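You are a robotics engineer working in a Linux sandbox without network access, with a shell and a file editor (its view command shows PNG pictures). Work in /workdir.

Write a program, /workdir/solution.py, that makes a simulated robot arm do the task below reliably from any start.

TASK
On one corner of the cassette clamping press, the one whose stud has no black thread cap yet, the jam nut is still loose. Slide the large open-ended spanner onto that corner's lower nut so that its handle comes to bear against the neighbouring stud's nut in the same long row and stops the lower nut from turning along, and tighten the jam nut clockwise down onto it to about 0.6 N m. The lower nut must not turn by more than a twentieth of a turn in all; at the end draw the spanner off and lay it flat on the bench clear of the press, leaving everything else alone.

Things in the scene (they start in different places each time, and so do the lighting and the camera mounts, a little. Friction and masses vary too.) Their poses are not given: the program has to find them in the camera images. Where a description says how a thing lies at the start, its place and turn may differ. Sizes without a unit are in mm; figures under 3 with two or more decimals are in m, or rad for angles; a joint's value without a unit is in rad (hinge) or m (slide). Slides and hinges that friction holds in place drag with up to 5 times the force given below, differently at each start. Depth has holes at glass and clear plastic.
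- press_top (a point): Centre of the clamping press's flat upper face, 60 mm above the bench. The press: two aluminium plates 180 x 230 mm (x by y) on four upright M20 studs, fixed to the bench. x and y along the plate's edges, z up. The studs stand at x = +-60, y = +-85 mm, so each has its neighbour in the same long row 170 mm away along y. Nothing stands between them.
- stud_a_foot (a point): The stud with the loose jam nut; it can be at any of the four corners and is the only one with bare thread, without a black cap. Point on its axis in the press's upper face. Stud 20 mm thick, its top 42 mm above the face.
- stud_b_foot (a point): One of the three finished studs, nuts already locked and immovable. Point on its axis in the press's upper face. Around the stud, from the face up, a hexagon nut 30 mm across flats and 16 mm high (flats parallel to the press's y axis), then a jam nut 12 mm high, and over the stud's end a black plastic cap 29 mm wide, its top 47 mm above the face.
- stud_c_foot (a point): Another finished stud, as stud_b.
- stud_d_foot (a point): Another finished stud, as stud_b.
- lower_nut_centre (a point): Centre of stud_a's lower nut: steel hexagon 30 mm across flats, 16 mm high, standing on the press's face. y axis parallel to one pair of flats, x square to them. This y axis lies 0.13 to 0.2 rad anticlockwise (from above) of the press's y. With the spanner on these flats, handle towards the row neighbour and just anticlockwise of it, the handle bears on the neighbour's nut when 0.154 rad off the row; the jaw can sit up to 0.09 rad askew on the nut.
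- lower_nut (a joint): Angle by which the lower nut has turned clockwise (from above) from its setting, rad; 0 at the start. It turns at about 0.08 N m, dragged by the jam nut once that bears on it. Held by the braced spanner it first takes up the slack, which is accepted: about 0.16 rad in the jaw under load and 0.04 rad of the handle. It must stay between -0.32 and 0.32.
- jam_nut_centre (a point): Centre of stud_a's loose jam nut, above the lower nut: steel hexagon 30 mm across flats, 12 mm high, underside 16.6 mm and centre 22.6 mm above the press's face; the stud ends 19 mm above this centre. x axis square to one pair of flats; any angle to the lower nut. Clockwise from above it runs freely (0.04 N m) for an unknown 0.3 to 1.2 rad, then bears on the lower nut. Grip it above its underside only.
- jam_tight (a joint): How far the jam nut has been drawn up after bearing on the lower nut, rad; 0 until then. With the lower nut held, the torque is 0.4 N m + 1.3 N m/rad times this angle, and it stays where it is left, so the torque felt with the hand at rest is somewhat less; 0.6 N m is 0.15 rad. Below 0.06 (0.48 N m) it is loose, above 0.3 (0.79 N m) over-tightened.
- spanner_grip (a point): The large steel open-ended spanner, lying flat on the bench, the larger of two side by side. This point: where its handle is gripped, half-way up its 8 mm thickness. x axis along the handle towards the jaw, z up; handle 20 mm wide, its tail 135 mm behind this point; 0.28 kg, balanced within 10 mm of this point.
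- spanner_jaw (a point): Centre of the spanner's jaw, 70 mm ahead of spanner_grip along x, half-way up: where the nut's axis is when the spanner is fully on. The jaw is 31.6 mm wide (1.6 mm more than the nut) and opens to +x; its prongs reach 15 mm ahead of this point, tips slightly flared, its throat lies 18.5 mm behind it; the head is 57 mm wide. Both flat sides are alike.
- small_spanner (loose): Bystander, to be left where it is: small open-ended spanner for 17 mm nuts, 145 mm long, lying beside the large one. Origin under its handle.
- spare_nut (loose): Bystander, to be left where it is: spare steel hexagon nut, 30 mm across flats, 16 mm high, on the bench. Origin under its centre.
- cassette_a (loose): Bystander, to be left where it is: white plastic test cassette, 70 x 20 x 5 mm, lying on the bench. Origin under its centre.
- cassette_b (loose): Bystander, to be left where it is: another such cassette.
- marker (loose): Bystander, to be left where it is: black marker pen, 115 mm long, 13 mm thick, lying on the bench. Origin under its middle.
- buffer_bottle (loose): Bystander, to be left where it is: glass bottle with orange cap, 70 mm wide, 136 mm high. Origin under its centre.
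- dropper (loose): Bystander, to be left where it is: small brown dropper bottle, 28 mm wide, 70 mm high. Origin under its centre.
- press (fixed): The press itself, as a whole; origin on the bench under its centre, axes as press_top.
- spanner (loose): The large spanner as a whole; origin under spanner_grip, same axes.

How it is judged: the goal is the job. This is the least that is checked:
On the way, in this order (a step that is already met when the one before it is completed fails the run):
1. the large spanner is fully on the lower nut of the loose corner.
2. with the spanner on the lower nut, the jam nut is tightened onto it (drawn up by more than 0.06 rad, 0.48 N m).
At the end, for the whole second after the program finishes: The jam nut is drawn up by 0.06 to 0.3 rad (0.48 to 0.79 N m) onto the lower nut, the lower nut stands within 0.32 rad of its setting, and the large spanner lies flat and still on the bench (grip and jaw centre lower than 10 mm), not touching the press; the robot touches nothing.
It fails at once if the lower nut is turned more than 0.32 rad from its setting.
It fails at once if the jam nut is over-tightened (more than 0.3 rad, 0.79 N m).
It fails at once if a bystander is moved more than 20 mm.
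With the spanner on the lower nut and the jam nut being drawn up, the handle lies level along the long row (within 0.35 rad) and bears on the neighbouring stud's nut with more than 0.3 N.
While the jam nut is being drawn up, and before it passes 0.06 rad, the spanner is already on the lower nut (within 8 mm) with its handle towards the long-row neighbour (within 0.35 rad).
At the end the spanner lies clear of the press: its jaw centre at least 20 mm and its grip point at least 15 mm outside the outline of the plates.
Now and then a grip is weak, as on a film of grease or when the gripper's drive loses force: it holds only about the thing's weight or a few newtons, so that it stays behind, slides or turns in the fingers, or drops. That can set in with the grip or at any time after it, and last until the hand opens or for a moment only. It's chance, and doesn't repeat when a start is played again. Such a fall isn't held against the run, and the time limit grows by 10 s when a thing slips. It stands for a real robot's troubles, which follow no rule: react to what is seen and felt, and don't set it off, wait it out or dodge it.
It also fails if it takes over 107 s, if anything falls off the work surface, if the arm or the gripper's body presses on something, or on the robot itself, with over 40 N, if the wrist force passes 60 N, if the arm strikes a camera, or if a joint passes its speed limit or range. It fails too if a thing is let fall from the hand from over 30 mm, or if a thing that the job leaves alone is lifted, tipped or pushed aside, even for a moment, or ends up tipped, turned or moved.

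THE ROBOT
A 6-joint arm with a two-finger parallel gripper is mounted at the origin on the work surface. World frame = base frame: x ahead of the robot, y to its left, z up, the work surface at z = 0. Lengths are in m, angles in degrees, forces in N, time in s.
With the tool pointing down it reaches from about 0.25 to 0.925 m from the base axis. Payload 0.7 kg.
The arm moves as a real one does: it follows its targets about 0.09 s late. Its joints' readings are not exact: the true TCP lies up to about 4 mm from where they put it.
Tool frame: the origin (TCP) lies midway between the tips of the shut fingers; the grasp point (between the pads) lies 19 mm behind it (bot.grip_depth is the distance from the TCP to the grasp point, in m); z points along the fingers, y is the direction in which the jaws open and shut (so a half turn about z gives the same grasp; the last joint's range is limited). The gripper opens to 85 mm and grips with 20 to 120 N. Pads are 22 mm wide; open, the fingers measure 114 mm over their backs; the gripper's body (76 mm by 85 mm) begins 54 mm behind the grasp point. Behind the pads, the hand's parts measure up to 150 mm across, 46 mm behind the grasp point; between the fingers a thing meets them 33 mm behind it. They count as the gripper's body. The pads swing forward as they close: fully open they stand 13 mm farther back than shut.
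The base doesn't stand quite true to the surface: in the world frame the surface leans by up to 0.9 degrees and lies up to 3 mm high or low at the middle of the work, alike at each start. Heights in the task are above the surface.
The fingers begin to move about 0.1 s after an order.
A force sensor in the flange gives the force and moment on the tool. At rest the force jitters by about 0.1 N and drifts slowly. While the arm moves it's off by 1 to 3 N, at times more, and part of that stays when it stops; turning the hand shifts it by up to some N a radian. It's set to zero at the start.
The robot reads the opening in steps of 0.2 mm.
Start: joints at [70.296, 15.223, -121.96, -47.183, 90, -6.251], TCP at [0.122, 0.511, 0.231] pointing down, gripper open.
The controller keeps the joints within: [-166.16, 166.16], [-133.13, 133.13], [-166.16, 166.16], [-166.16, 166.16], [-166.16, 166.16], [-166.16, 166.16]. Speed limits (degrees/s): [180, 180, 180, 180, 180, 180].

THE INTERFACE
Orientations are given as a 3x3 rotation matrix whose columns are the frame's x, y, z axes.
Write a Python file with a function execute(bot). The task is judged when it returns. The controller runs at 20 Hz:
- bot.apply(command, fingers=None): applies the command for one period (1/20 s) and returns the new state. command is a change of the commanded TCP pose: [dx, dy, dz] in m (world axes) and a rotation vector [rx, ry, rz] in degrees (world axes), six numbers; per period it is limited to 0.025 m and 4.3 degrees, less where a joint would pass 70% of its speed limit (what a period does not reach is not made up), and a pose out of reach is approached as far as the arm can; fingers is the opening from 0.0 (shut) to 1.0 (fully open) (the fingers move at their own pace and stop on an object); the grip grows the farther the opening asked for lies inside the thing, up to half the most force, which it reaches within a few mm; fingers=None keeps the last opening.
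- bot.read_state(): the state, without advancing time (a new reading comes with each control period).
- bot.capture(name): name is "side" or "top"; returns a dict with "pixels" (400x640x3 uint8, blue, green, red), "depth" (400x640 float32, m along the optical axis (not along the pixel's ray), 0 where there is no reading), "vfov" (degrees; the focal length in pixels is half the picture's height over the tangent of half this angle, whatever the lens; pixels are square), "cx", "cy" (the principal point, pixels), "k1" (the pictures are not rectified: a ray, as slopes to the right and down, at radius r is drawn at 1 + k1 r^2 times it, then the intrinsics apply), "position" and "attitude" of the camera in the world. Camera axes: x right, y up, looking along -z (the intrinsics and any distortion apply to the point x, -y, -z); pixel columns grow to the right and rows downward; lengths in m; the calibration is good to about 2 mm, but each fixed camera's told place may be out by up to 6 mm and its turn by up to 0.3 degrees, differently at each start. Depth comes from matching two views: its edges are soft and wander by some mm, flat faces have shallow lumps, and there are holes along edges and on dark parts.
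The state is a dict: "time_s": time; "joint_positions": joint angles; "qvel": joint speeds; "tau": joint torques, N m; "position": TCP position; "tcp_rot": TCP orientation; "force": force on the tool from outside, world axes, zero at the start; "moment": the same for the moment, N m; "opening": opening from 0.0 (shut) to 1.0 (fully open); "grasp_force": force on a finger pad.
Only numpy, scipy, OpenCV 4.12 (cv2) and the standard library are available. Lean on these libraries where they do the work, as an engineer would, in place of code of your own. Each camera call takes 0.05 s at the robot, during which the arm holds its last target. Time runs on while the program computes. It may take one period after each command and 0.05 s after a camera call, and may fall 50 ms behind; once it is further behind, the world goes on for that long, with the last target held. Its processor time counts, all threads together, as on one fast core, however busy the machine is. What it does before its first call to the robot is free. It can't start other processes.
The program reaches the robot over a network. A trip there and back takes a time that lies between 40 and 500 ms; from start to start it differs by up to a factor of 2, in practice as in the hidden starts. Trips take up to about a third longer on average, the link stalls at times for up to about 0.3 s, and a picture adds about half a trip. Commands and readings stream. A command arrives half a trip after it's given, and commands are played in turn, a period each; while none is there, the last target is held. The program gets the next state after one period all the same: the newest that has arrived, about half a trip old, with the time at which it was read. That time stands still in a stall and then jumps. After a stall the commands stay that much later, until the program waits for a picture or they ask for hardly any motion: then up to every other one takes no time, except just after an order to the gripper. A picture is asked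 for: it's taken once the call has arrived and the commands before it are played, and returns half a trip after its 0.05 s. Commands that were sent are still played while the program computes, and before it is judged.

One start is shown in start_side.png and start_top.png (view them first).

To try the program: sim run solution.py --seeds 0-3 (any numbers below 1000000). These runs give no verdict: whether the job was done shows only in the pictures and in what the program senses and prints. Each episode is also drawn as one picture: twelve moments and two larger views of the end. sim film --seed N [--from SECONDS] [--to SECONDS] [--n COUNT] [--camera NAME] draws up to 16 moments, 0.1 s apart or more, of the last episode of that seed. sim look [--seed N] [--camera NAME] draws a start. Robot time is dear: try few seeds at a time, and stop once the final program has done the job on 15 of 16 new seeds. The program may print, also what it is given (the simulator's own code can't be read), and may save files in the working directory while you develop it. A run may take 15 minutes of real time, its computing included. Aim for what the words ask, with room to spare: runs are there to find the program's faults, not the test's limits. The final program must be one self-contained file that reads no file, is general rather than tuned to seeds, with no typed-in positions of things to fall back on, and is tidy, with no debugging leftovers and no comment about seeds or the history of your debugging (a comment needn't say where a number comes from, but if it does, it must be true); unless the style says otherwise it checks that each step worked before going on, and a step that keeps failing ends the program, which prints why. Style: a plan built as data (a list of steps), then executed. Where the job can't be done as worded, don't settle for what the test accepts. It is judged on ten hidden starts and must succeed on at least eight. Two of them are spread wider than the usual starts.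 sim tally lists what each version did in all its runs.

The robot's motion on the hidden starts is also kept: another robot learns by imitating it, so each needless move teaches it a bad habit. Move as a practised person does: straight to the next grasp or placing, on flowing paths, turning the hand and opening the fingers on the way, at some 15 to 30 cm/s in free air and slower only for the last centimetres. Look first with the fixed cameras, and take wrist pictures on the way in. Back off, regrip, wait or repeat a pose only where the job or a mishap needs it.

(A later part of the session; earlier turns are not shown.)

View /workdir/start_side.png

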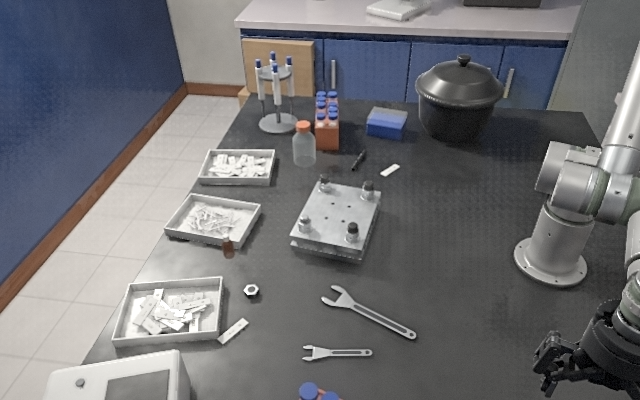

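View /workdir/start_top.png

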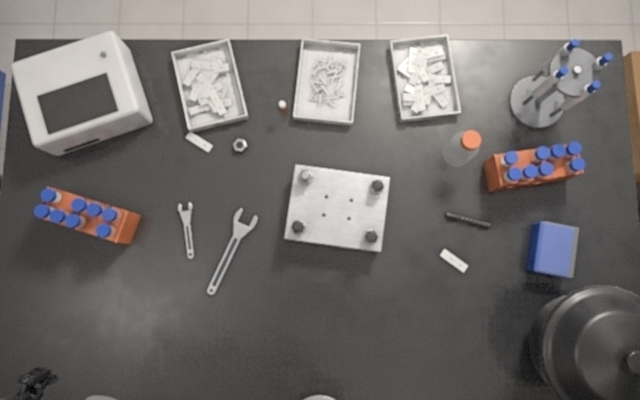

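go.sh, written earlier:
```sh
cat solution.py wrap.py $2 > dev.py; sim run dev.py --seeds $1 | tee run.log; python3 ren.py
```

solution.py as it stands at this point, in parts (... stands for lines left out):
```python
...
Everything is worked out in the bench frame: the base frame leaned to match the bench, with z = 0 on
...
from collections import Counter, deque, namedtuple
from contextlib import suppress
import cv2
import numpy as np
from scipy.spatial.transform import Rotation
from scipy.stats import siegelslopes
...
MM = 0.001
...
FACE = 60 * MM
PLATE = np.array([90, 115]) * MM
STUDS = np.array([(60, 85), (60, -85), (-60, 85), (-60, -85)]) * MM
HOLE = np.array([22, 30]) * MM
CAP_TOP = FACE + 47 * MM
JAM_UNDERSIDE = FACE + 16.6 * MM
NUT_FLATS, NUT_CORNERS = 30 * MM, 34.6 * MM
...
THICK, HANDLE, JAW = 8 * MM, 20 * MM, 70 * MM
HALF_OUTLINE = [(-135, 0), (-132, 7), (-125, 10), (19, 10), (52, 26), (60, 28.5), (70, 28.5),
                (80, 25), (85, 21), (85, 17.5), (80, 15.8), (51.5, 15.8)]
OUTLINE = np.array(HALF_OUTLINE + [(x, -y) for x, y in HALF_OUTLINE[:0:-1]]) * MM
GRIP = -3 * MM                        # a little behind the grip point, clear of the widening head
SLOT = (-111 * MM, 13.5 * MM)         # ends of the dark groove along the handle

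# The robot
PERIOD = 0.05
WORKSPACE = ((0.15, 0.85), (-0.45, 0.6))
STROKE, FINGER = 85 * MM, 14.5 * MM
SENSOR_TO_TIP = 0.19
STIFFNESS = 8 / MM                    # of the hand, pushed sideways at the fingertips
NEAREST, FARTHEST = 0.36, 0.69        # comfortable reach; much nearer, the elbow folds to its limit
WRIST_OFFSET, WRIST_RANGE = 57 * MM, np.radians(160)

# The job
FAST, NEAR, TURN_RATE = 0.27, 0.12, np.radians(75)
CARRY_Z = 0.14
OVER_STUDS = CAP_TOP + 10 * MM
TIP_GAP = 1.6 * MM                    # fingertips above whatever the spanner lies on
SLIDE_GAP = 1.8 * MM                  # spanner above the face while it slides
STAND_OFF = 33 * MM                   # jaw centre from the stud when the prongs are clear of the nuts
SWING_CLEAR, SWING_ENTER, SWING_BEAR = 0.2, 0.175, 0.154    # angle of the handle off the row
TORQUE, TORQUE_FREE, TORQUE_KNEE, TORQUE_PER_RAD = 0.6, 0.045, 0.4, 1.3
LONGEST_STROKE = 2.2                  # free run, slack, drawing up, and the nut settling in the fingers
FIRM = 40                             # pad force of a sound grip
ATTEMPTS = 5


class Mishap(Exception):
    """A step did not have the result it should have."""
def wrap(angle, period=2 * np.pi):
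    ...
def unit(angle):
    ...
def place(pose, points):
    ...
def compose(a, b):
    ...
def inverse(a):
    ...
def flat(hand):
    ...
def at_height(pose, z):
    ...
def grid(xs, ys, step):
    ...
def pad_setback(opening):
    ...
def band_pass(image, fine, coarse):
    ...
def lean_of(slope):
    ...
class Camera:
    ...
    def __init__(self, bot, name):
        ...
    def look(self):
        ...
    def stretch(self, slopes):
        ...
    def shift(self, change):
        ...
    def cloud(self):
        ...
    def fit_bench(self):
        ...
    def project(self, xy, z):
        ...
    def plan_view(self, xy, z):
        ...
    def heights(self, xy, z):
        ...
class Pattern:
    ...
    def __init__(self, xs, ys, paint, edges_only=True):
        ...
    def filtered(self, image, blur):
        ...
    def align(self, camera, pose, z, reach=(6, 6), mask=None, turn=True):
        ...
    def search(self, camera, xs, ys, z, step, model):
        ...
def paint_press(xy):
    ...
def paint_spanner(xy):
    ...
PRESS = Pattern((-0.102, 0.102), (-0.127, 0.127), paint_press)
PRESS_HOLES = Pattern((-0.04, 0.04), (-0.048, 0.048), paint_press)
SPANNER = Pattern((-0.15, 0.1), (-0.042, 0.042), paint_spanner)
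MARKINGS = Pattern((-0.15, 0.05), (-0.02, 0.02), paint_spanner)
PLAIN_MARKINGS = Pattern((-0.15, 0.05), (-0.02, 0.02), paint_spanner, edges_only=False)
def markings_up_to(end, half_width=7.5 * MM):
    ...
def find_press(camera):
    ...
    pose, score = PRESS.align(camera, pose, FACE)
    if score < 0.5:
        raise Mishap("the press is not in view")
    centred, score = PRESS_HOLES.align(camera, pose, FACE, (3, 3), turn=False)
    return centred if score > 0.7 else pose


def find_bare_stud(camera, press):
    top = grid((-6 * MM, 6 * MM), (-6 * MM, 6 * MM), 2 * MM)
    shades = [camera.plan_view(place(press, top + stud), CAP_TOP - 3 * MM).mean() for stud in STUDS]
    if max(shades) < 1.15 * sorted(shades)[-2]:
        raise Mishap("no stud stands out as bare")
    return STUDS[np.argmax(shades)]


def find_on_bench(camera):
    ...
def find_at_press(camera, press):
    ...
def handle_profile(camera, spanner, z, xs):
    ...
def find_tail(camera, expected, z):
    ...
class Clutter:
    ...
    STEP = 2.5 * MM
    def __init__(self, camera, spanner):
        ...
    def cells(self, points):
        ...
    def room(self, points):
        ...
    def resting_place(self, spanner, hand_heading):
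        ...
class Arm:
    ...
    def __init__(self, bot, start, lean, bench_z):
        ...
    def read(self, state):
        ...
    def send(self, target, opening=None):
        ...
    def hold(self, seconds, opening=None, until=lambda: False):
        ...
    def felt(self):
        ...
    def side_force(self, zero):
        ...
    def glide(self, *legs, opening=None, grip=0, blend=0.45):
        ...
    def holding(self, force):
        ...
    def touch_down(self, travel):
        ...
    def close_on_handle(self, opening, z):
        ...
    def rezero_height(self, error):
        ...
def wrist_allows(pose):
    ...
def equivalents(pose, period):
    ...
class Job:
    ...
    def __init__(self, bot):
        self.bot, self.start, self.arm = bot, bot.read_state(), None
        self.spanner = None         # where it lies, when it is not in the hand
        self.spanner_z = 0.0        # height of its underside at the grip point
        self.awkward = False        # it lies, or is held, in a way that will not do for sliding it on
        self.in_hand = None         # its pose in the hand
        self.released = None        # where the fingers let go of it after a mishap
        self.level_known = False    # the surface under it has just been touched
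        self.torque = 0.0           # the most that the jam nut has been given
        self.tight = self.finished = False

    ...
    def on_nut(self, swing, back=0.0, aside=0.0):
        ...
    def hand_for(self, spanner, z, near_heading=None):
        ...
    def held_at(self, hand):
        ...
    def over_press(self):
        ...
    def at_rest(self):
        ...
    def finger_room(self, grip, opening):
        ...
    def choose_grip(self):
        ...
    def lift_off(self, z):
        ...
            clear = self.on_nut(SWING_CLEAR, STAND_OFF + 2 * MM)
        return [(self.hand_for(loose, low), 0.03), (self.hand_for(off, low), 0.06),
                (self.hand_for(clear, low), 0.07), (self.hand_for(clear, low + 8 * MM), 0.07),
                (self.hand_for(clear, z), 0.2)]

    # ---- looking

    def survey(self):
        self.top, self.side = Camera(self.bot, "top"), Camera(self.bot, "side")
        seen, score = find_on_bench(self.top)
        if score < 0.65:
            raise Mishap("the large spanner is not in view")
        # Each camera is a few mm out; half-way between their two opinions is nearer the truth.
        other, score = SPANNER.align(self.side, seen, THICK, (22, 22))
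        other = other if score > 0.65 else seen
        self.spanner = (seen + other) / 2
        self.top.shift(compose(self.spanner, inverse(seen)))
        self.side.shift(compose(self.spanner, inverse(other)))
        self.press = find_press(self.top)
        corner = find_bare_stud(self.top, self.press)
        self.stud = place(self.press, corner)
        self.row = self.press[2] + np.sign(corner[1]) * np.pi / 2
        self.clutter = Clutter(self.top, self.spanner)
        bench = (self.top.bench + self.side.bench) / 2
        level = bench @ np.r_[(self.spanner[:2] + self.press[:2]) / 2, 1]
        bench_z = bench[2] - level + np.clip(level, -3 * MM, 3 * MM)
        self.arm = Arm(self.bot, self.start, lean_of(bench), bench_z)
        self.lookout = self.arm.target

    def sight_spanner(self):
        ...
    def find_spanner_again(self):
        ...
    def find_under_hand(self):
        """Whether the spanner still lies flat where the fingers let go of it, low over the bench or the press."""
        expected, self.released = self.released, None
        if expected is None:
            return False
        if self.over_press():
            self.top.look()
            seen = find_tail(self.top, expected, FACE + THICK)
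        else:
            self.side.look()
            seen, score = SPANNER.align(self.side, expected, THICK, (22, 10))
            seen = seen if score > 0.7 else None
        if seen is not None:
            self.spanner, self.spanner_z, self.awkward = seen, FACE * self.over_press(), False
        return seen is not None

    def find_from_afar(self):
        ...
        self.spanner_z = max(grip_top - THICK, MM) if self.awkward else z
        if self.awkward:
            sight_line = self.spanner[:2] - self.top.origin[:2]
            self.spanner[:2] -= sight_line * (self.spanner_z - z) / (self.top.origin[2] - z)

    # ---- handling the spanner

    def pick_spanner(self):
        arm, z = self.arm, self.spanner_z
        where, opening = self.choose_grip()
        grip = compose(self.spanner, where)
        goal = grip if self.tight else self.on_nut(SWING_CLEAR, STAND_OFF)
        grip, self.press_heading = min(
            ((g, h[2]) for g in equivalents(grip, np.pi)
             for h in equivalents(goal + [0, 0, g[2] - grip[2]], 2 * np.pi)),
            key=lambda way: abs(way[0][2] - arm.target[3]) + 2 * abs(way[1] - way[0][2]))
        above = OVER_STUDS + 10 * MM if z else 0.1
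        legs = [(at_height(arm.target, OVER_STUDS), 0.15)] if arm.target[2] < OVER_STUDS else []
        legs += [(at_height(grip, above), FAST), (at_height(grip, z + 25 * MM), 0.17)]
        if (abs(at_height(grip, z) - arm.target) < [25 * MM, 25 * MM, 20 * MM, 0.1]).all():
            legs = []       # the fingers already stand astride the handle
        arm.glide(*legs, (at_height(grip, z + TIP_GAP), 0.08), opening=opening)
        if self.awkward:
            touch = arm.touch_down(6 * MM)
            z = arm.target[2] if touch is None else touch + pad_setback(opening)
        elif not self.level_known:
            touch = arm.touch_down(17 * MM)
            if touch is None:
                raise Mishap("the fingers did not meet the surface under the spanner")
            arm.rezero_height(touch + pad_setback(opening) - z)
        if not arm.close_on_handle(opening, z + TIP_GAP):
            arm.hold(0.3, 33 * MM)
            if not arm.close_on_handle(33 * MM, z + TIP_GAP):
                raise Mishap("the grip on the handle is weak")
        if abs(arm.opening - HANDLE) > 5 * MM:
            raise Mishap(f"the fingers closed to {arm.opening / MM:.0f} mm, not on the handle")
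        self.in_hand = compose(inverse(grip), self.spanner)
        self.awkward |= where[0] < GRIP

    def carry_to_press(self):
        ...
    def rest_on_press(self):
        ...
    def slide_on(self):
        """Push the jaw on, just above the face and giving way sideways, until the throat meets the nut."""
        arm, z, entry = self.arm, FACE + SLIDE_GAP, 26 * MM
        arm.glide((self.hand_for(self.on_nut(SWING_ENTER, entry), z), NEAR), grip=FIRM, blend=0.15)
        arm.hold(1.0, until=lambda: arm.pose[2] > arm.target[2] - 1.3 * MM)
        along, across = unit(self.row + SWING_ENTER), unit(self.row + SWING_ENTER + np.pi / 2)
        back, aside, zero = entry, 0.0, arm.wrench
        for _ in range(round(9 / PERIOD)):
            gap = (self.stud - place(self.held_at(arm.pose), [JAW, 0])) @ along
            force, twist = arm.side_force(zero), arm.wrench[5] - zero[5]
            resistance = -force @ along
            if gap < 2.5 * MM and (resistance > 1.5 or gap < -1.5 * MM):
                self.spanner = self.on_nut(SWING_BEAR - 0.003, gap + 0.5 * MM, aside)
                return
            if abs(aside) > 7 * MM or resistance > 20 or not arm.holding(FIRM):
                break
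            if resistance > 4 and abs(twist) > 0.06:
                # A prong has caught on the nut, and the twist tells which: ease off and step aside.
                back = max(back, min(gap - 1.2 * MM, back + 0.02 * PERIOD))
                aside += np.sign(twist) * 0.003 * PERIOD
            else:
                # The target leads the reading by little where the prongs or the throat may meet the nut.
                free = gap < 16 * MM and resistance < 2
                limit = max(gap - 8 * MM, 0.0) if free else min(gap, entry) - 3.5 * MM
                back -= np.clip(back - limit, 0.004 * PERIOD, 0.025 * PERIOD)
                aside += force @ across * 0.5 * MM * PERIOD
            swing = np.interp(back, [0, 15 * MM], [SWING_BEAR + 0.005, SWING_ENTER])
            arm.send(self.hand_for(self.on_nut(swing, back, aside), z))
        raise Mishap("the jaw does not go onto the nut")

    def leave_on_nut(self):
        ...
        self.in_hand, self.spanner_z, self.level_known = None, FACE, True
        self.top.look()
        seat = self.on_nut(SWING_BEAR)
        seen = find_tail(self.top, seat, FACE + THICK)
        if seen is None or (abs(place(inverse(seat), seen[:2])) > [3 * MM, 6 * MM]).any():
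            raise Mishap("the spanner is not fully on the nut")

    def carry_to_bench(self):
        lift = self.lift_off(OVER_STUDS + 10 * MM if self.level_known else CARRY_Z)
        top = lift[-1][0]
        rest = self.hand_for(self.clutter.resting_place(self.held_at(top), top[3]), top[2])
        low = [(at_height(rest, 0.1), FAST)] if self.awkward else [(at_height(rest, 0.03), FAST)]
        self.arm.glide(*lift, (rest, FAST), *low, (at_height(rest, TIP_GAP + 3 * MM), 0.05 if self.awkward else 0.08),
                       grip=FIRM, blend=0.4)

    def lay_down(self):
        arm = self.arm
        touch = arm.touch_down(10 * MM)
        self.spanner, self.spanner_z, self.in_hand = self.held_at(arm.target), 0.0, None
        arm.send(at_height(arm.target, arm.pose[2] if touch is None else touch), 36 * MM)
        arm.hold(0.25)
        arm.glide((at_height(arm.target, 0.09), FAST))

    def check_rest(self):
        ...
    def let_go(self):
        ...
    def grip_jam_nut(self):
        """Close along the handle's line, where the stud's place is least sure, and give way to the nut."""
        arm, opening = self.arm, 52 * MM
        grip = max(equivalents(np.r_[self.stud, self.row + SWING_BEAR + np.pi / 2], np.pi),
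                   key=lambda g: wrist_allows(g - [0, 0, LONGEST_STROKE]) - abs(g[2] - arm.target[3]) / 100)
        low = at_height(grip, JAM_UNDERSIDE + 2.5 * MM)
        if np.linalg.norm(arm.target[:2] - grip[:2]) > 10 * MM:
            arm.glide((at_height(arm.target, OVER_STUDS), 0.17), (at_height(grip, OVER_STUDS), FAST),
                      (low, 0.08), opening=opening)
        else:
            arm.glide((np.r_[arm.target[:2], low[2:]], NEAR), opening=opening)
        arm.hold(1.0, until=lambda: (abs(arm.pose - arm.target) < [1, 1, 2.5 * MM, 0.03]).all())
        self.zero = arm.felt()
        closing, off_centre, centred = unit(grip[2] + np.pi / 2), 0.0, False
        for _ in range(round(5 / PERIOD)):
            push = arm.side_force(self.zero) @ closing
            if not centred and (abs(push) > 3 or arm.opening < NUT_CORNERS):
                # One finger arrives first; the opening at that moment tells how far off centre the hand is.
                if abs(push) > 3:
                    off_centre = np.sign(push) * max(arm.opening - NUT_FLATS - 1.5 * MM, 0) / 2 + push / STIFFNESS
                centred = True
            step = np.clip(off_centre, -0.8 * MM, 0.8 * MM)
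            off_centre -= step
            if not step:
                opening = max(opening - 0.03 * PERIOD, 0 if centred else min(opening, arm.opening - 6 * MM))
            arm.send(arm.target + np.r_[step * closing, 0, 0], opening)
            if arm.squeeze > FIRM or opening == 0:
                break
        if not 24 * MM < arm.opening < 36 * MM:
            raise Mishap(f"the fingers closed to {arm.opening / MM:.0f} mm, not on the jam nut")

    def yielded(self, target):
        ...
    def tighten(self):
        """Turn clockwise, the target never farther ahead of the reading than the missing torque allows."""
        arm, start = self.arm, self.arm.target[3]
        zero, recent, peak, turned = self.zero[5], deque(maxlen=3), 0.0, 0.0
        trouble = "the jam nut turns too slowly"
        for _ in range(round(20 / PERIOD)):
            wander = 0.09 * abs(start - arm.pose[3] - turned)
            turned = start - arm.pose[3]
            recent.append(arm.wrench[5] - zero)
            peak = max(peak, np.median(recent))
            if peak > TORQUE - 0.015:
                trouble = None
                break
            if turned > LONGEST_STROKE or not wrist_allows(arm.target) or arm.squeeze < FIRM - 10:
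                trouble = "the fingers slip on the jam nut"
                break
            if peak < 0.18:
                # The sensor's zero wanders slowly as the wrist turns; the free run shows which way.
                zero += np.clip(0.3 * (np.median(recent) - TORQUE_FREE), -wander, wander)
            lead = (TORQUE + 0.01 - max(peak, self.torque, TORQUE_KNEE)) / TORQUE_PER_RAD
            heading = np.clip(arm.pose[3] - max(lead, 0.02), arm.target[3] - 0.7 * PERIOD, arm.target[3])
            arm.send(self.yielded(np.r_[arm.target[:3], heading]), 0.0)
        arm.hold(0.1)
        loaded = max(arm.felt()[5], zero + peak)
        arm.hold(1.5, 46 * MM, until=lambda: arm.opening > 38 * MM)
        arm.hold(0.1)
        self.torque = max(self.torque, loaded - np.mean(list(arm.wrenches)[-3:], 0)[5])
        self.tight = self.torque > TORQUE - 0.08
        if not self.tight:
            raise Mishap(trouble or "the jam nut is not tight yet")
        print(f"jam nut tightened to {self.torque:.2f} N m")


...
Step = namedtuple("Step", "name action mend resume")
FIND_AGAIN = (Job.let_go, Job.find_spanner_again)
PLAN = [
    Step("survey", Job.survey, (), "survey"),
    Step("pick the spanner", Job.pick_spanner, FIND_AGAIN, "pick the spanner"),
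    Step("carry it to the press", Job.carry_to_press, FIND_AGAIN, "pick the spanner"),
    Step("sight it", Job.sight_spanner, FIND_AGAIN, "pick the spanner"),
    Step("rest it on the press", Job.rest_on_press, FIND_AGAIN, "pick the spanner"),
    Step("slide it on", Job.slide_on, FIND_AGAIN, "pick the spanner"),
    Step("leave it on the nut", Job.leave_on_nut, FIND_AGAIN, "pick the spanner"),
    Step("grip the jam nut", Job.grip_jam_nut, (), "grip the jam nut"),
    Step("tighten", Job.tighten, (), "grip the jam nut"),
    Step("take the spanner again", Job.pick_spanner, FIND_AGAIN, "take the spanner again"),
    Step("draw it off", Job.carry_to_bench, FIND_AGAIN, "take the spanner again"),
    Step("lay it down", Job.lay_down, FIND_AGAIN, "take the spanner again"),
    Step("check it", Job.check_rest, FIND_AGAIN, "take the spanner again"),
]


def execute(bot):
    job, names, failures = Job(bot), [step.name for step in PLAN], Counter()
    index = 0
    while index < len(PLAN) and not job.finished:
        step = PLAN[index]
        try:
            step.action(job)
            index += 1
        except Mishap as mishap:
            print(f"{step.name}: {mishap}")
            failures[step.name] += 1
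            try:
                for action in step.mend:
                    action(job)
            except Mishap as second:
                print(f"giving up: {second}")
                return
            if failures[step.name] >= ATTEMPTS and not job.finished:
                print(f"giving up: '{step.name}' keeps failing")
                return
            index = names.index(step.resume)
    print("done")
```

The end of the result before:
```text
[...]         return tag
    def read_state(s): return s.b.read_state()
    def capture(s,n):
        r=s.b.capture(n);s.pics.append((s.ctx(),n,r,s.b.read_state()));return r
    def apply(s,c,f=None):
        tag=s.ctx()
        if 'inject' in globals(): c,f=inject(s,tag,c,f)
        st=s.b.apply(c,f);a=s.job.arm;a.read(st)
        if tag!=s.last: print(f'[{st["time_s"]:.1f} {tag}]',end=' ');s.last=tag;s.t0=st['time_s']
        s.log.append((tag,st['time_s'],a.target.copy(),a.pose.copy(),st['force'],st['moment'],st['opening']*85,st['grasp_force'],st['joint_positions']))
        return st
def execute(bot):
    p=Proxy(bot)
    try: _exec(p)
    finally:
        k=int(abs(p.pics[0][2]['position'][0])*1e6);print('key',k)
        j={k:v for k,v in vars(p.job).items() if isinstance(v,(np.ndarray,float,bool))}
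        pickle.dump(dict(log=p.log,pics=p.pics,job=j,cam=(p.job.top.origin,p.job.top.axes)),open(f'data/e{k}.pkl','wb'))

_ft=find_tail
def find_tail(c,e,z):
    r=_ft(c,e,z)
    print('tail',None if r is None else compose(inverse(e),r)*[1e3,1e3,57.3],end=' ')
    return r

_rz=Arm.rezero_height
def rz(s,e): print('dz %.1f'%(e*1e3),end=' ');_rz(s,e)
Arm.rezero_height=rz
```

```bash
cd /workdir && sed -n 654,680p solution.py; cat tq.py; awk 'length>112{print FILENAME": "FNR": "length}' solution.py; sim tally
```

```text
        arm.glide(*legs, (at_height(grip, z + TIP_GAP), 0.08), opening=opening)
        if self.awkward:
            touch = arm.touch_down(6 * MM)
            z = arm.target[2] if touch is None else touch + pad_setback(opening)
        elif not self.level_known:
            touch = arm.touch_down(17 * MM)
            if touch is None:
                raise Mishap("the fingers did not meet the surface under the spanner")
            arm.rezero_height(touch + pad_setback(opening) - z)
        if not arm.close_on_handle(opening, z + TIP_GAP):
            arm.hold(0.3, 33 * MM)
            if not arm.close_on_handle(33 * MM, z + TIP_GAP):
                raise Mishap("the grip on the handle is weak")
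        if abs(arm.opening - HANDLE) > 5 * MM:
            raise Mishap(f"the fingers closed to {arm.opening / MM:.0f} mm, not on the handle")
        self.in_hand = compose(inverse(grip), self.spanner)
        self.awkward |= where[0] < GRIP

    def carry_to_press(self):
        if self.awkward:
            self.arm.glide(*self.lift_off(CARRY_Z), grip=FIRM)
            raise Mishap("the spanner has to be taken afresh from the bench")
        hover = self.hand_for(self.on_nut(SWING_CLEAR, STAND_OFF), OVER_STUDS, self.press_heading)
        self.arm.glide(*self.lift_off(CARRY_Z), (hover, FAST), grip=FIRM, blend=0.5)
        self.arm.hold(0.15)

    def rest_on_press(self):
import pickle,sys,numpy as np,cv2
S=list(map(int,sys.argv[1:]));ims=[]
for s in S:
    L=pickle.load(open(f'data/r{s}.pkl','rb'))['log']
    G=[l for l in L if l[0]=='grip_jam_nut' and l[7]==0 and l[3][2]>.07];T=[l for l in L if l[0]=='tighten']
    im=np.full((420,640,3),255,np.uint8)
    if G and T:
      p=np.polyfit([l[3][3] for l in G],[l[5][2] for l in G],1)
      h0=T[0][3][3];i=max(k for k,l in enumerate(L) if l[0]=='tighten');R=[l for l in L[i-25:i+25] if l[7]==0 and abs(l[3][3]-T[-1][3][3])<.05]
      zr=np.mean([l[5][2] for l in R]);tq=np.array([l[5][2]-np.polyval(p,l[3][3]) for l in T])
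      print(s,'slope %.3f zero pred %.3f after %.3f peak %.3f turned %.2f open %.1f-%.1f'%(p[0],np.polyval(p,T[-1][3][3]),zr,np.convolve([l[5][2]-zr for l in T],np.ones(3)/3).max(),h0-min(l[3][3] for l in T),T[4][6],T[int(tq.argmax())][6]))
      for y in np.arange(0,.81,.1): cv2.line(im,(0,int(400-y*480)),(640,int(400-y*480)),(200,200,200));cv2.putText(im,'%.1f'%y,(0,int(400-y*480)),0,.4,0)
      for x in np.arange(0,2,.1): cv2.line(im,(int(30+x*320),0),(int(30+x*320),420),(220,220,220))
      for l,t in zip(T,tq): cv2.circle(im,(int(30+(h0-l[3][3])*320),int(400-t*480)),2,(200,0,0),-1)
    cv2.putText(im,str(s),(60,30),0,1,0);ims.append(im)
while len(ims)%3: ims.append(ims[0]*0)
cv2.imwrite('pics/a.png',np.vstack([np.hstack(ims[i:i+3]) for i in range(0,len(ims),3)]))
solution.py: 602: 114
solution.py: 738: 118
solution.py: 793: 114
version 1, cap.py: 4 runs, on seeds 0-3; peak wrist force 0 N, highest fall 0 mm, largest shift of a thing to be left alone 0 mm
version 2, cap.py: 16 runs, on seeds 4-19; peak wrist force 0 N, highest fall 0 mm, largest shift of a thing to be left alone 0 mm
version 3, e1.py: 4 runs, on seeds 0-1,4,8; peak wrist force 32 N, highest fall 0 mm, largest shift of a thing to be left alone 0 mm
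version 4, dev.py: 4 runs, on seeds 0-3; peak wrist force 35 N, highest fall 0 mm, largest shift of a thing to be left alone 0 mm
version 5, dev.py: 8 runs, on seeds 4-11; peak wrist force 32 N, highest fall 2 mm, largest shift of a thing to be left alone 0 mm
version 6, dev.py: 8 runs, on seeds 0,4,8,12-16; peak wrist force 42 N, highest fall 0 mm, largest shift of a thing to be left alone 0 mm
version 7, dev.py: 6 runs, on seeds 8,12,17-20; peak wrist force 60 N, highest fall 1 mm, largest shift of a thing to be left alone 0 mm
version 8, dev.py: 6 runs, on seeds 0-4,17; peak wrist force 45 N, highest fall 105 mm, largest shift of a thing to be left alone 0 mm
version 9, dev.py: 6 runs, on seeds 0-4,17; peak wrist force 32 N, highest fall 49 mm, largest shift of a thing to be left alone 0 mm
version 10, dev.py: 6 runs, on seeds 0-5; peak wrist force 35 N, highest fall 47 mm, largest shift of a thing to be left alone 4 mm
The program as it stands hasn't run.
```

```bash
cd /workdir && cp solution.py sol_bak.py && python3 - <<'E'
s=open('solution.py').read()
def R(a,b):
    global s
    assert s.count(a)==1,a
    s=s.replace(a,b)
R("wander = 0.09 * abs","wander = ZERO_DRIFT * abs")
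R("SENSOR_TO_TIP = 0.19\n","SENSOR_TO_TIP = 0.19\nZERO_DRIFT = 0.14                     # the most that the moment's zero shifts as the wrist turns, N m/rad\n")
R("seen = seen if score > 0.7 else None","seen = seen if score > 0.6 else None")
R("SWING_CLEAR, SWING_ENTER, SWING_BEAR = 0.2, 0.175, 0.154    # angle of the handle off the row\n",
  "SWING_CLEAR, SWING_ENTER, SWING_BEAR = 0.2, 0.175, 0.154    # angle of the handle off the row\nSWING_SEAT = SWING_BEAR - 0.003       # just past touching, so that no gap is left for the nut to turn by\n")
R("self.on_nut(SWING_BEAR - 0.003, gap","self.on_nut(SWING_SEAT, gap")
R('''        self.bot, self.start, self.arm = bot, bot.read_state(), None
''','''        self.bot, self.start = bot, bot.read_state()
        self.arm = self.top = self.side = self.clutter = None
        self.press = None           # its flat pose
        self.stud = None            # place of the bare stud
        self.row = None             # direction from its neighbour in the long row to the bare stud
        self.lookout = None         # a hand pose that leaves the top camera's view free
        self.press_heading = None   # the hand's heading for sliding the spanner on
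        self.zero = None            # the wrench just before the fingers close on the jam nut
''')
R('''"""Whether the spanner still lies flat where the fingers let go of it, low over the bench or the press."""''','''"""Whether the spanner still lies flat on the bench or the press where the fingers let go of it."""''')
R('''        low = [(at_height(rest, 0.1), FAST)] if self.awkward else [(at_height(rest, 0.03), FAST)]
        self.arm.glide(*lift, (rest, FAST), *low, (at_height(rest, TIP_GAP + 3 * MM), 0.05 if self.awkward else 0.08),
                       grip=FIRM, blend=0.4)
''','''        slow_from, speed = (0.1, 0.05) if self.awkward else (0.03, 0.08)
        self.arm.glide(*lift, (rest, FAST), (at_height(rest, slow_from), FAST),
                       (at_height(rest, TIP_GAP + 3 * MM), speed), grip=FIRM, blend=0.4)
''')
R('''                    off_centre = np.sign(push) * max(arm.opening - NUT_FLATS - 1.5 * MM, 0) / 2 + push / STIFFNESS
''','''                    gap = max(arm.opening - NUT_FLATS - 1.5 * MM, 0)
                    off_centre = np.sign(push) * gap / 2 + push / STIFFNESS
''')
R('''    def survey(self):
''','''    def survey(self):
        """Find the bench, the spanner, the press, its bare stud and the free room with the fixed cameras."""
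''')
R('''    def pick_spanner(self):
''','''    def pick_spanner(self):
        """Take the handle from above, turned the way round that asks least of the wrist now and later."""
''')
R('''    def carry_to_press(self):
''','''    def carry_to_press(self):
        """Bring the spanner above its starting place behind the nut, where the top camera can see it."""
''')
R('''    def carry_to_bench(self):
''','''    def carry_to_bench(self):
        """Draw the jaw off the nut and bring the spanner to just above the nearest free place."""
''')
R('''    def lay_down(self):
''','''    def lay_down(self):
        """Let go once the bench is felt, and rise clear."""
''')
R('''def find_bare_stud(camera, press):
''','''def find_bare_stud(camera, press):
    """The stud, in the press's frame, whose top is bright steel and not a black cap."""
''')
R('''def execute(bot):
''','''def execute(bot):
    """Work through the plan; a step that keeps failing ends the program."""
''')
open('solution.py','w').write(s)
E
awk 'length>112{print FILENAME": "FNR": "length}' solution.py; python3 -m pyflakes solution.py 2>&1 | head
cat > chk.py <<'E'

_t=Job.tighten
def _t2(self):
    self.top.look(); a=find_tail(self.top,self.on_nut(SWING_BEAR),FACE+THICK)
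    _t(self)
    self.top.look(); b=find_tail(self.top,self.on_nut(SWING_BEAR),FACE+THICK)
    self.side.look()
PLAN=[s._replace(action=_t2) if s.name=='tighten' else s for s in PLAN]
E
sed -i 's/^    self.top.look(); a=.*$//' chk.py; bash go.sh 30-32 chk.py; python3 tq.py 30 31 32
```

```text
seed 30: ran (29.35 s, 0.3 s of it while the program computed)
   {'wrist_N': 20.85, 'joint_speed': 0.55}
    [0.8 pick_spanner] dz 0.0 [5.5 carry_to_press] tail [6.29 1.62 0.04] [8.2 rest_on_press] dz 1.0 [9.8 slide_on] [12.2 leave_on_nut] tail [-0.53 -0.61 -0.05] [12.8 grip_jam_nut] [16.8 _t2] jam nut tightened to 0.60 N m
    tail [-0.45 -0.15  0.08] [21.1 pick_spanner] [23.4 carry_to_bench] [26.1 lay_down] done
    key 355824
seed 31: ran (33.52 s, 0.33 s of it while the program computed)
   {'wrist_N': 18.07, 'joint_speed': 0.46}
    [1.0 pick_spanner] dz -2.0 [6.4 carry_to_press] tail [ 1.34 -1.62 -0.06] [9.4 rest_on_press] dz 0.9 [11.2 slide_on] [14.5 leave_on_nut] tail [ 0.2  -1.48 -0.28] [15.4 grip_jam_nut] [19.9 _t2] jam nut tightened to 0.61 N m
    tail [ 0.26 -0.01 -0.18] [25.0 pick_spanner] [27.4 carry_to_bench] [30.2 lay_down] done
    key 353693
seed 32: ran (30.74 s, 0.31 s of it while the program computed)
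   {'wrist_N': 20.23, 'joint_speed': 0.48}
    [0.8 pick_spanner] dz -0.3 [5.8 carry_to_press] tail [ 7.15 -1.44  0.06] [9.1 rest_on_press] dz 1.9 [10.5 slide_on] [12.8 leave_on_nut] tail [ 0.21 -1.72  0.58] [13.5 grip_jam_nut] [17.5 _t2] jam nut tightened to 0.64 N m
    tail [-0.   -0.05 -0.08] [22.0 pick_spanner] [24.4 carry_to_bench] [27.3 lay_down] done
    key 367810
3 run
```

```bash
cd /workdir && sim run solution.py --seeds 100-107
```

```text
seed 100: ran (30.42 s, 0.28 s of it while the program computed)
  peaks (forces smoothed over 0.04 s; joint_speed as a share of its limit): {'wrist_N': 20.27, 'joint_speed': 0.42}
  printed:
    jam nut tightened to 0.60 N m
    done
seed 101: ran (43.38 s, 0.27 s of it while the program computed)
  peaks (forces smoothed over 0.04 s; joint_speed as a share of its limit): {'wrist_N': 27.37, 'joint_speed': 0.49}
  printed:
    carry it to the press: the spanner has to be taken afresh from the bench
    jam nut tightened to 0.53 N m
    draw it off: the spanner slips in the fingers
    done
seed 102: ran (27.67 s, 0.27 s of it while the program computed)
  peaks (forces smoothed over 0.04 s; joint_speed as a share of its limit): {'wrist_N': 21.48, 'joint_speed': 0.5}
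  printed:
    jam nut tightened to 0.64 N m
    done
seed 103: ran (32.43 s, 0.28 s of it while the program computed)
  peaks (forces smoothed over 0.04 s; joint_speed as a share of its limit): {'wrist_N': 23.3, 'joint_speed': 0.5}
  printed:
    jam nut tightened to 0.62 N m
    done
seed 104: ran (30.13 s, 0.27 s of it while the program computed)
  peaks (forces smoothed over 0.04 s; joint_speed as a share of its limit): {'wrist_N': 22.62, 'joint_speed': 0.45}
  printed:
    jam nut tightened to 0.60 N m
    done
seed 105: ran (29.38 s, 0.26 s of it while the program computed)
  peaks (forces smoothed over 0.04 s; joint_speed as a share of its limit): {'wrist_N': 27.01, 'joint_speed': 0.45}
  printed:
    jam nut tightened to 0.60 N m
    done
seed 106: ran (29.87 s, 0.26 s of it while the program computed)
  peaks (forces smoothed over 0.04 s; joint_speed as a share of its limit): {'wrist_N': 28.34, 'joint_speed': 0.42}
  printed:
    jam nut tightened to 0.64 N m
    done
seed 107: ran (29.98 s, 0.27 s of it while the program computed)
  peaks (forces smoothed over 0.04 s; joint_speed as a share of its limit): {'wrist_N': 17.23, 'joint_speed': 0.5}
  printed:
    jam nut tightened to 0.65 N m
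    done
seed 100 drawn, picture: /workdir/pics/film_79_100.png
seed 101 drawn, picture: /workdir/pics/film_79_101.png
seed 102 drawn, picture: /workdir/pics/film_79_102.png
seed 103 drawn, picture: /workdir/pics/film_79_103.png
seed 104 drawn, picture: /workdir/pics/film_79_104.png
seed 105 drawn, picture: /workdir/pics/film_79_105.png
seed 106 drawn, picture: /workdir/pics/film_79_106.png
seed 107 drawn, picture: /workdir/pics/film_79_107.png
8 run
```

View /workdir/pics/film_79_101.png

```bash
cd /workdir && sim look --seed 101 --camera top; cat ren.py; cat cap.py
```

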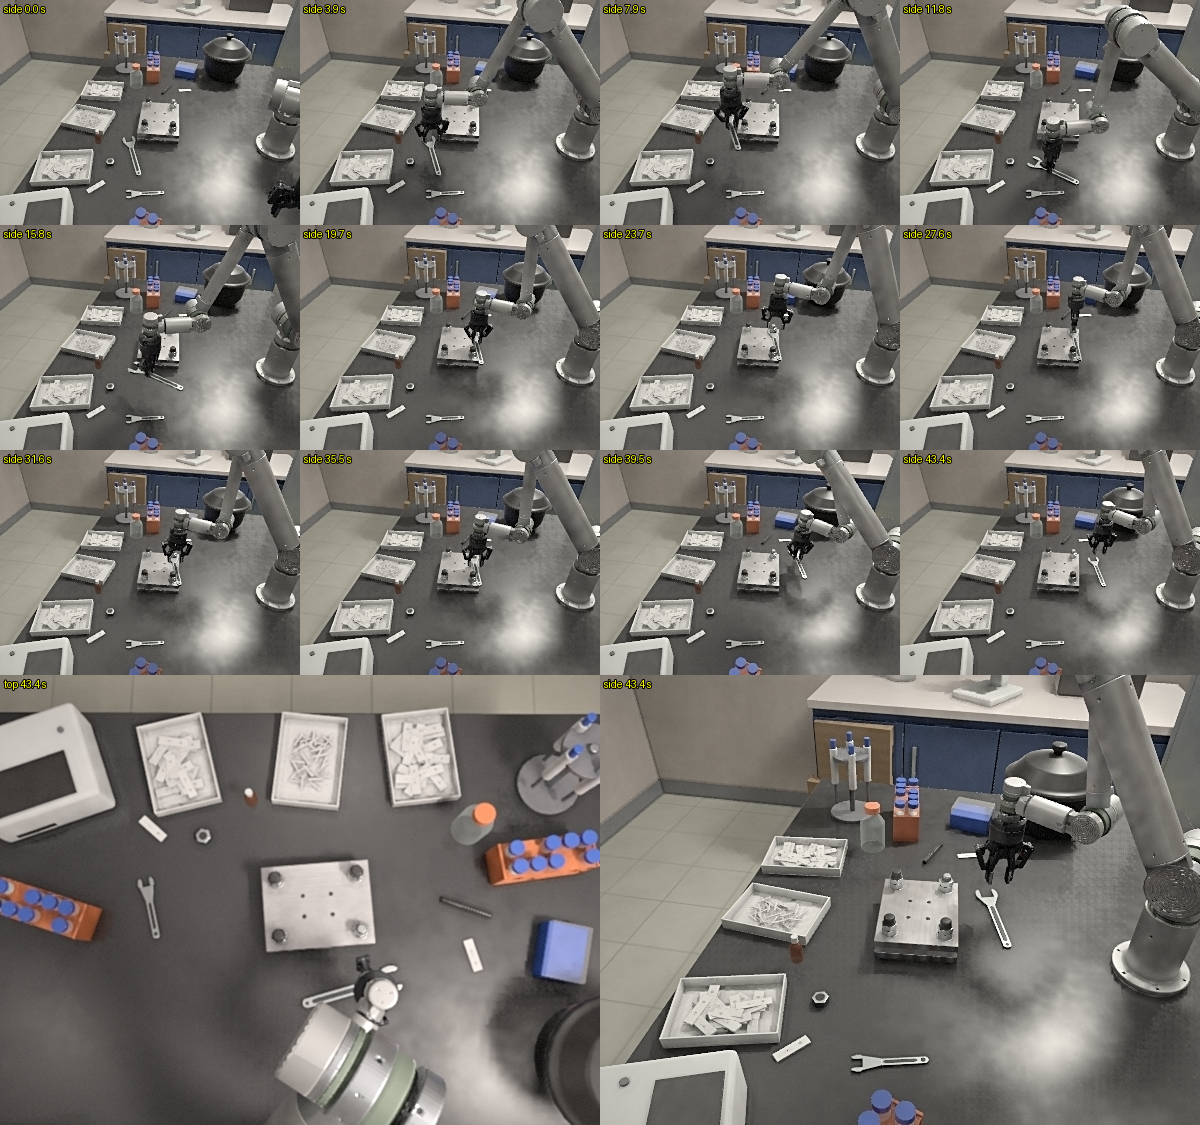

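```text
picture: /workdir/pics/look_1.png
import re,os,sys
t=open('run.log').read()
for b in t.split('\nseed ') :
    b=b.replace('seed ','',1) if b.startswith('seed') else b
    m=re.search(r'key (\d+)',b)
    if m and os.path.exists(f'data/e{m[1]}.pkl'): os.rename(f'data/e{m[1]}.pkl',f'data/r{int(b.split(":")[0])}.pkl')
import pickle, time, os, numpy as np
def execute(bot):
    s=bot.read_state()
    d={'s':s}
    for k in range(2):
        for n in ('top','side'):
            d[n+str(k)]=bot.capture(n)
    k=int(abs(d['top0']['position'][0])*1e6)
    print(k)
    pickle.dump(d,open('data/k%d.pkl'%k,'wb'))
```

View /workdir/pics/look_1.png

```bash
cd /workdir && sim run cap.py --seeds 101 | head -5; ls data | head -80
```

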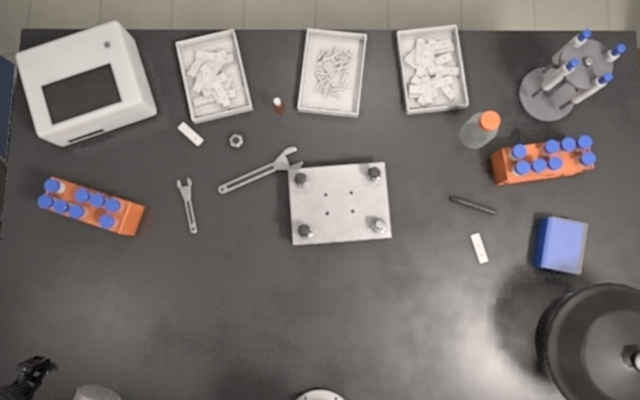

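```text
seed 101: ran (2.75 s)
  peaks (forces smoothed over 0.04 s; joint_speed as a share of its limit): {'wrist_N': 0.02, 'joint_speed': 0.0}
  printed:
    357328
1 run
k357328.pkl
r0.pkl
r1.pkl
r10.pkl
r11.pkl
r12.pkl
r13.pkl
r14.pkl
r15.pkl
r16.pkl
r17.pkl
r18.pkl
r19.pkl
r2.pkl
r20.pkl
r3.pkl
r30.pkl
r31.pkl
r32.pkl
r4.pkl
r5.pkl
r6.pkl
r7.pkl
r8.pkl
r9.pkl
s0.pkl
s1.pkl
s10.pkl
s11.pkl
s12.pkl
s13.pkl
s14.pkl
s15.pkl
s16.pkl
s17.pkl
s18.pkl
s19.pkl
s2.pkl
s3.pkl
s4.pkl
s5.pkl
s6.pkl
s7.pkl
s8.pkl
s9.pkl
```

```bash
cd /workdir && mv data/k357328.pkl data/s101.pkl && cat > off.py <<'E'
import pickle,sys,numpy as np,cv2
from solution import *
np.set_printoptions(precision=1,suppress=True,linewidth=200)
class B:
    def __init__(s,n): s.d=pickle.load(open(f'data/s{n}.pkl','rb'))
    def read_state(s): return s.d['s']
    def capture(s,n): return s.d[n+'0']
for n in map(int,sys.argv[1:]):
    j=Job(B(n));j.survey()
    rel=compose(inverse(j.press),j.spanner)
    g,o=j.choose_grip()
    caps=place(inverse(j.spanner),place(j.press,STUDS));c=caps[np.argmin(np.linalg.norm(caps,axis=1))]
    body=place(rel,OUTLINE)
    print(n,'spanner',j.spanner*[1e3,1e3,57.3],'rel',rel*[1e3,1e3,57.3],'cap',c*1e3,'body gap %.0f'%((abs(body)-PLATE).max(1).min()*1e3),'grip',g[0]*1e3,o*1e3,'room',np.array([j.finger_room(compose(j.spanner,np.r_[GRIP+a*MM,0,0]),op*MM) for a in (0,-15) for op in (45,33)])*1e3)
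    if len(sys.argv)==2:
        im=cv2.cvtColor(np.uint8(j.top.plan_view(j.clutter.xy,3*MM).clip(0,255)),cv2.COLOR_GRAY2BGR);im[j.clutter.distance==0,2]=255
        im=cv2.resize(im,None,fx=4,fy=4,interpolation=0)
        px=lambda p:np.int32((p-j.clutter.xy[0,0])/j.clutter.STEP*4+2)
        cv2.polylines(im,[px(place(j.spanner,OUTLINE)),px(place(j.press,PLATE*[[1,1],[1,-1],[-1,-1],[-1,1]]))],1,(0,255,0))
        for s in (1,-1): cv2.polylines(im,[px(place(j.spanner,np.array([[-14,22.5],[8,22.5],[8,37],[-14,37]])*[MM,s*MM]))],1,(255,0,0))
        cv2.imwrite('pics/a.png',im[500:1400,300:])
E
python3 off.py $(seq 0 19) 101; python3 off.py 101
```

View /workdir/pics/a.png

```text
0 spanner [505.5 313.3  40.1] rel [-74.6 417.4  42.9] cap [-215.5 -253.5] body gap 207 grip -3.0 45.0 room [70.  72.5 60.  61.5]
1 spanner [422.3 344.1 347.5] rel [-57.2 438.7 342.8] cap [ 102.2 -338.6] body gap 276 grip -3.0 45.0 room [76.9 83.9 82.4 88.4]
2 spanner [500.9 197.  176.9] rel [-91.6 280.  188.5] cap [ -2.3 197.5] body gap 126 grip -3.0 45.0 room [56.4 61.9 52.5 58.4]
3 spanner [550.4 238.8 232.7] rel [ 45.6 362.  224.4] cap [183.4 208.1] body gap 173 grip -3.0 45.0 room [33.5 37.5 20.  25. ]
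4 spanner [594.2 176.7 146.2] rel [ 10.4 245.  152.4] cap [-118.1  118.8] body gap 63 grip -3.0 45.0 room [69.4 73.9 62.9 68. ]
5 spanner [475.1 242.4 198.8] rel [-61.6 329.2 194. ] cap [ 57.5 237.3] body gap 170 grip -3.0 45.0 room [67.5 72.5 75.5 80. ]
6 spanner [440.4 252.9 251. ] rel [  6.6 333.  236.7] cap [177.8 180.9] body gap 135 grip -3.0 45.0 room [85.  87.5 70.  72.5]
7 spanner [538.2 172.6 160.6] rel [ 15.2 204.5 157.4] cap [-87.4  93.1] body gap 37 grip -3.0 45.0 room [42.5 50.  35.  42.5]
8 spanner [384.4 247.  326.5] rel [-103.3  299.6  318.4] cap [ 175.  -131.5] body gap 112 grip -3.0 45.0 room [76.4 78.9 88.9 90.4]
9 spanner [475.5 260.  150.2] rel [-145.3  315.4  160.8] cap [-156.4  189.5] body gap 150 grip -3.0 45.0 room [59.4 62.9 48.4 54.4]
10 spanner [518.2 234.7  22.3] rel [-38.4 303.1  28.5] cap [-123.  -181.4] body gap 119 grip -3.0 45.0 room [20. 25. 15. 20.]
11 spanner [437.6 261.8 316.1] rel [-148.1  282.   324.7] cap [ 185.8 -109.9] body gap 100 grip -3.0 45.0 room [51.4 57.4 59.5 65. ]
12 spanner [515.  258.1 133.9] rel [-38.9 365.1 137.6] cap [-173.3  221. ] body gap 156 grip -3.0 45.0 room [18. 24. 11. 16.]
13 spanner [380.5 311.1 323.1] rel [-85.1 354.1 315.3] cap [ 207.2 -173.6] body gap 164 grip -3.0 45.0 room [ 94.9 101.9  95.9 100.9]
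14 spanner [571.1 303.2 227. ] rel [ 81.8 386.2 216.5] cap [196.7 229.1] body gap 204 grip -3.0 45.0 room [24.5 28.5 12.5 18. ]
15 spanner [566.6 239.9  45.9] rel [ 68.1 315.   42.7] cap [-162.  -163.6] body gap 105 grip -3.0 45.0 room [78.  81.5 87.5 90. ]
16 spanner [468.9 353.  167.5] rel [-109.5  436.1  171.8] cap [-99.  340.4] body gap 293 grip -3.0 45.0 room [58.  63.5 58.  63.9]
17 spanner [401.4 184.   94.6] rel [-188.9  262.3  108.7] cap [-209.2  -65.2] body gap 49 grip -3.0 45.0 room [130.  130.  138.9 139.9]
18 spanner [550.4 324.1 125.2] rel [ 11.3 357.8 120.6] cap [-259.6   96.8] body gap 126 grip -3.0 45.0 room [58.9 62.4 47.5 50. ]
19 spanner [568.3 258.3 181.4] rel [ 60.  367.5 179.9] cap [ -0.6 282.5] body gap 224 grip -3.0 45.0 room [67.  70.  56.  59.5]
101 spanner [604.  135.3 294.8] rel [104.7 168.1 289.7] cap [ 63.2 -70.1] body gap 8 grip -18.0 45.0 room [ 2.5  3.5 15.  17.5]
101 spanner [604.  135.3 294.8] rel [104.7 168.1 289.7] cap [ 63.2 -70.1] body gap 8 grip -18.0 45.0 room [ 2.5  3.5 15.  17.5]
```

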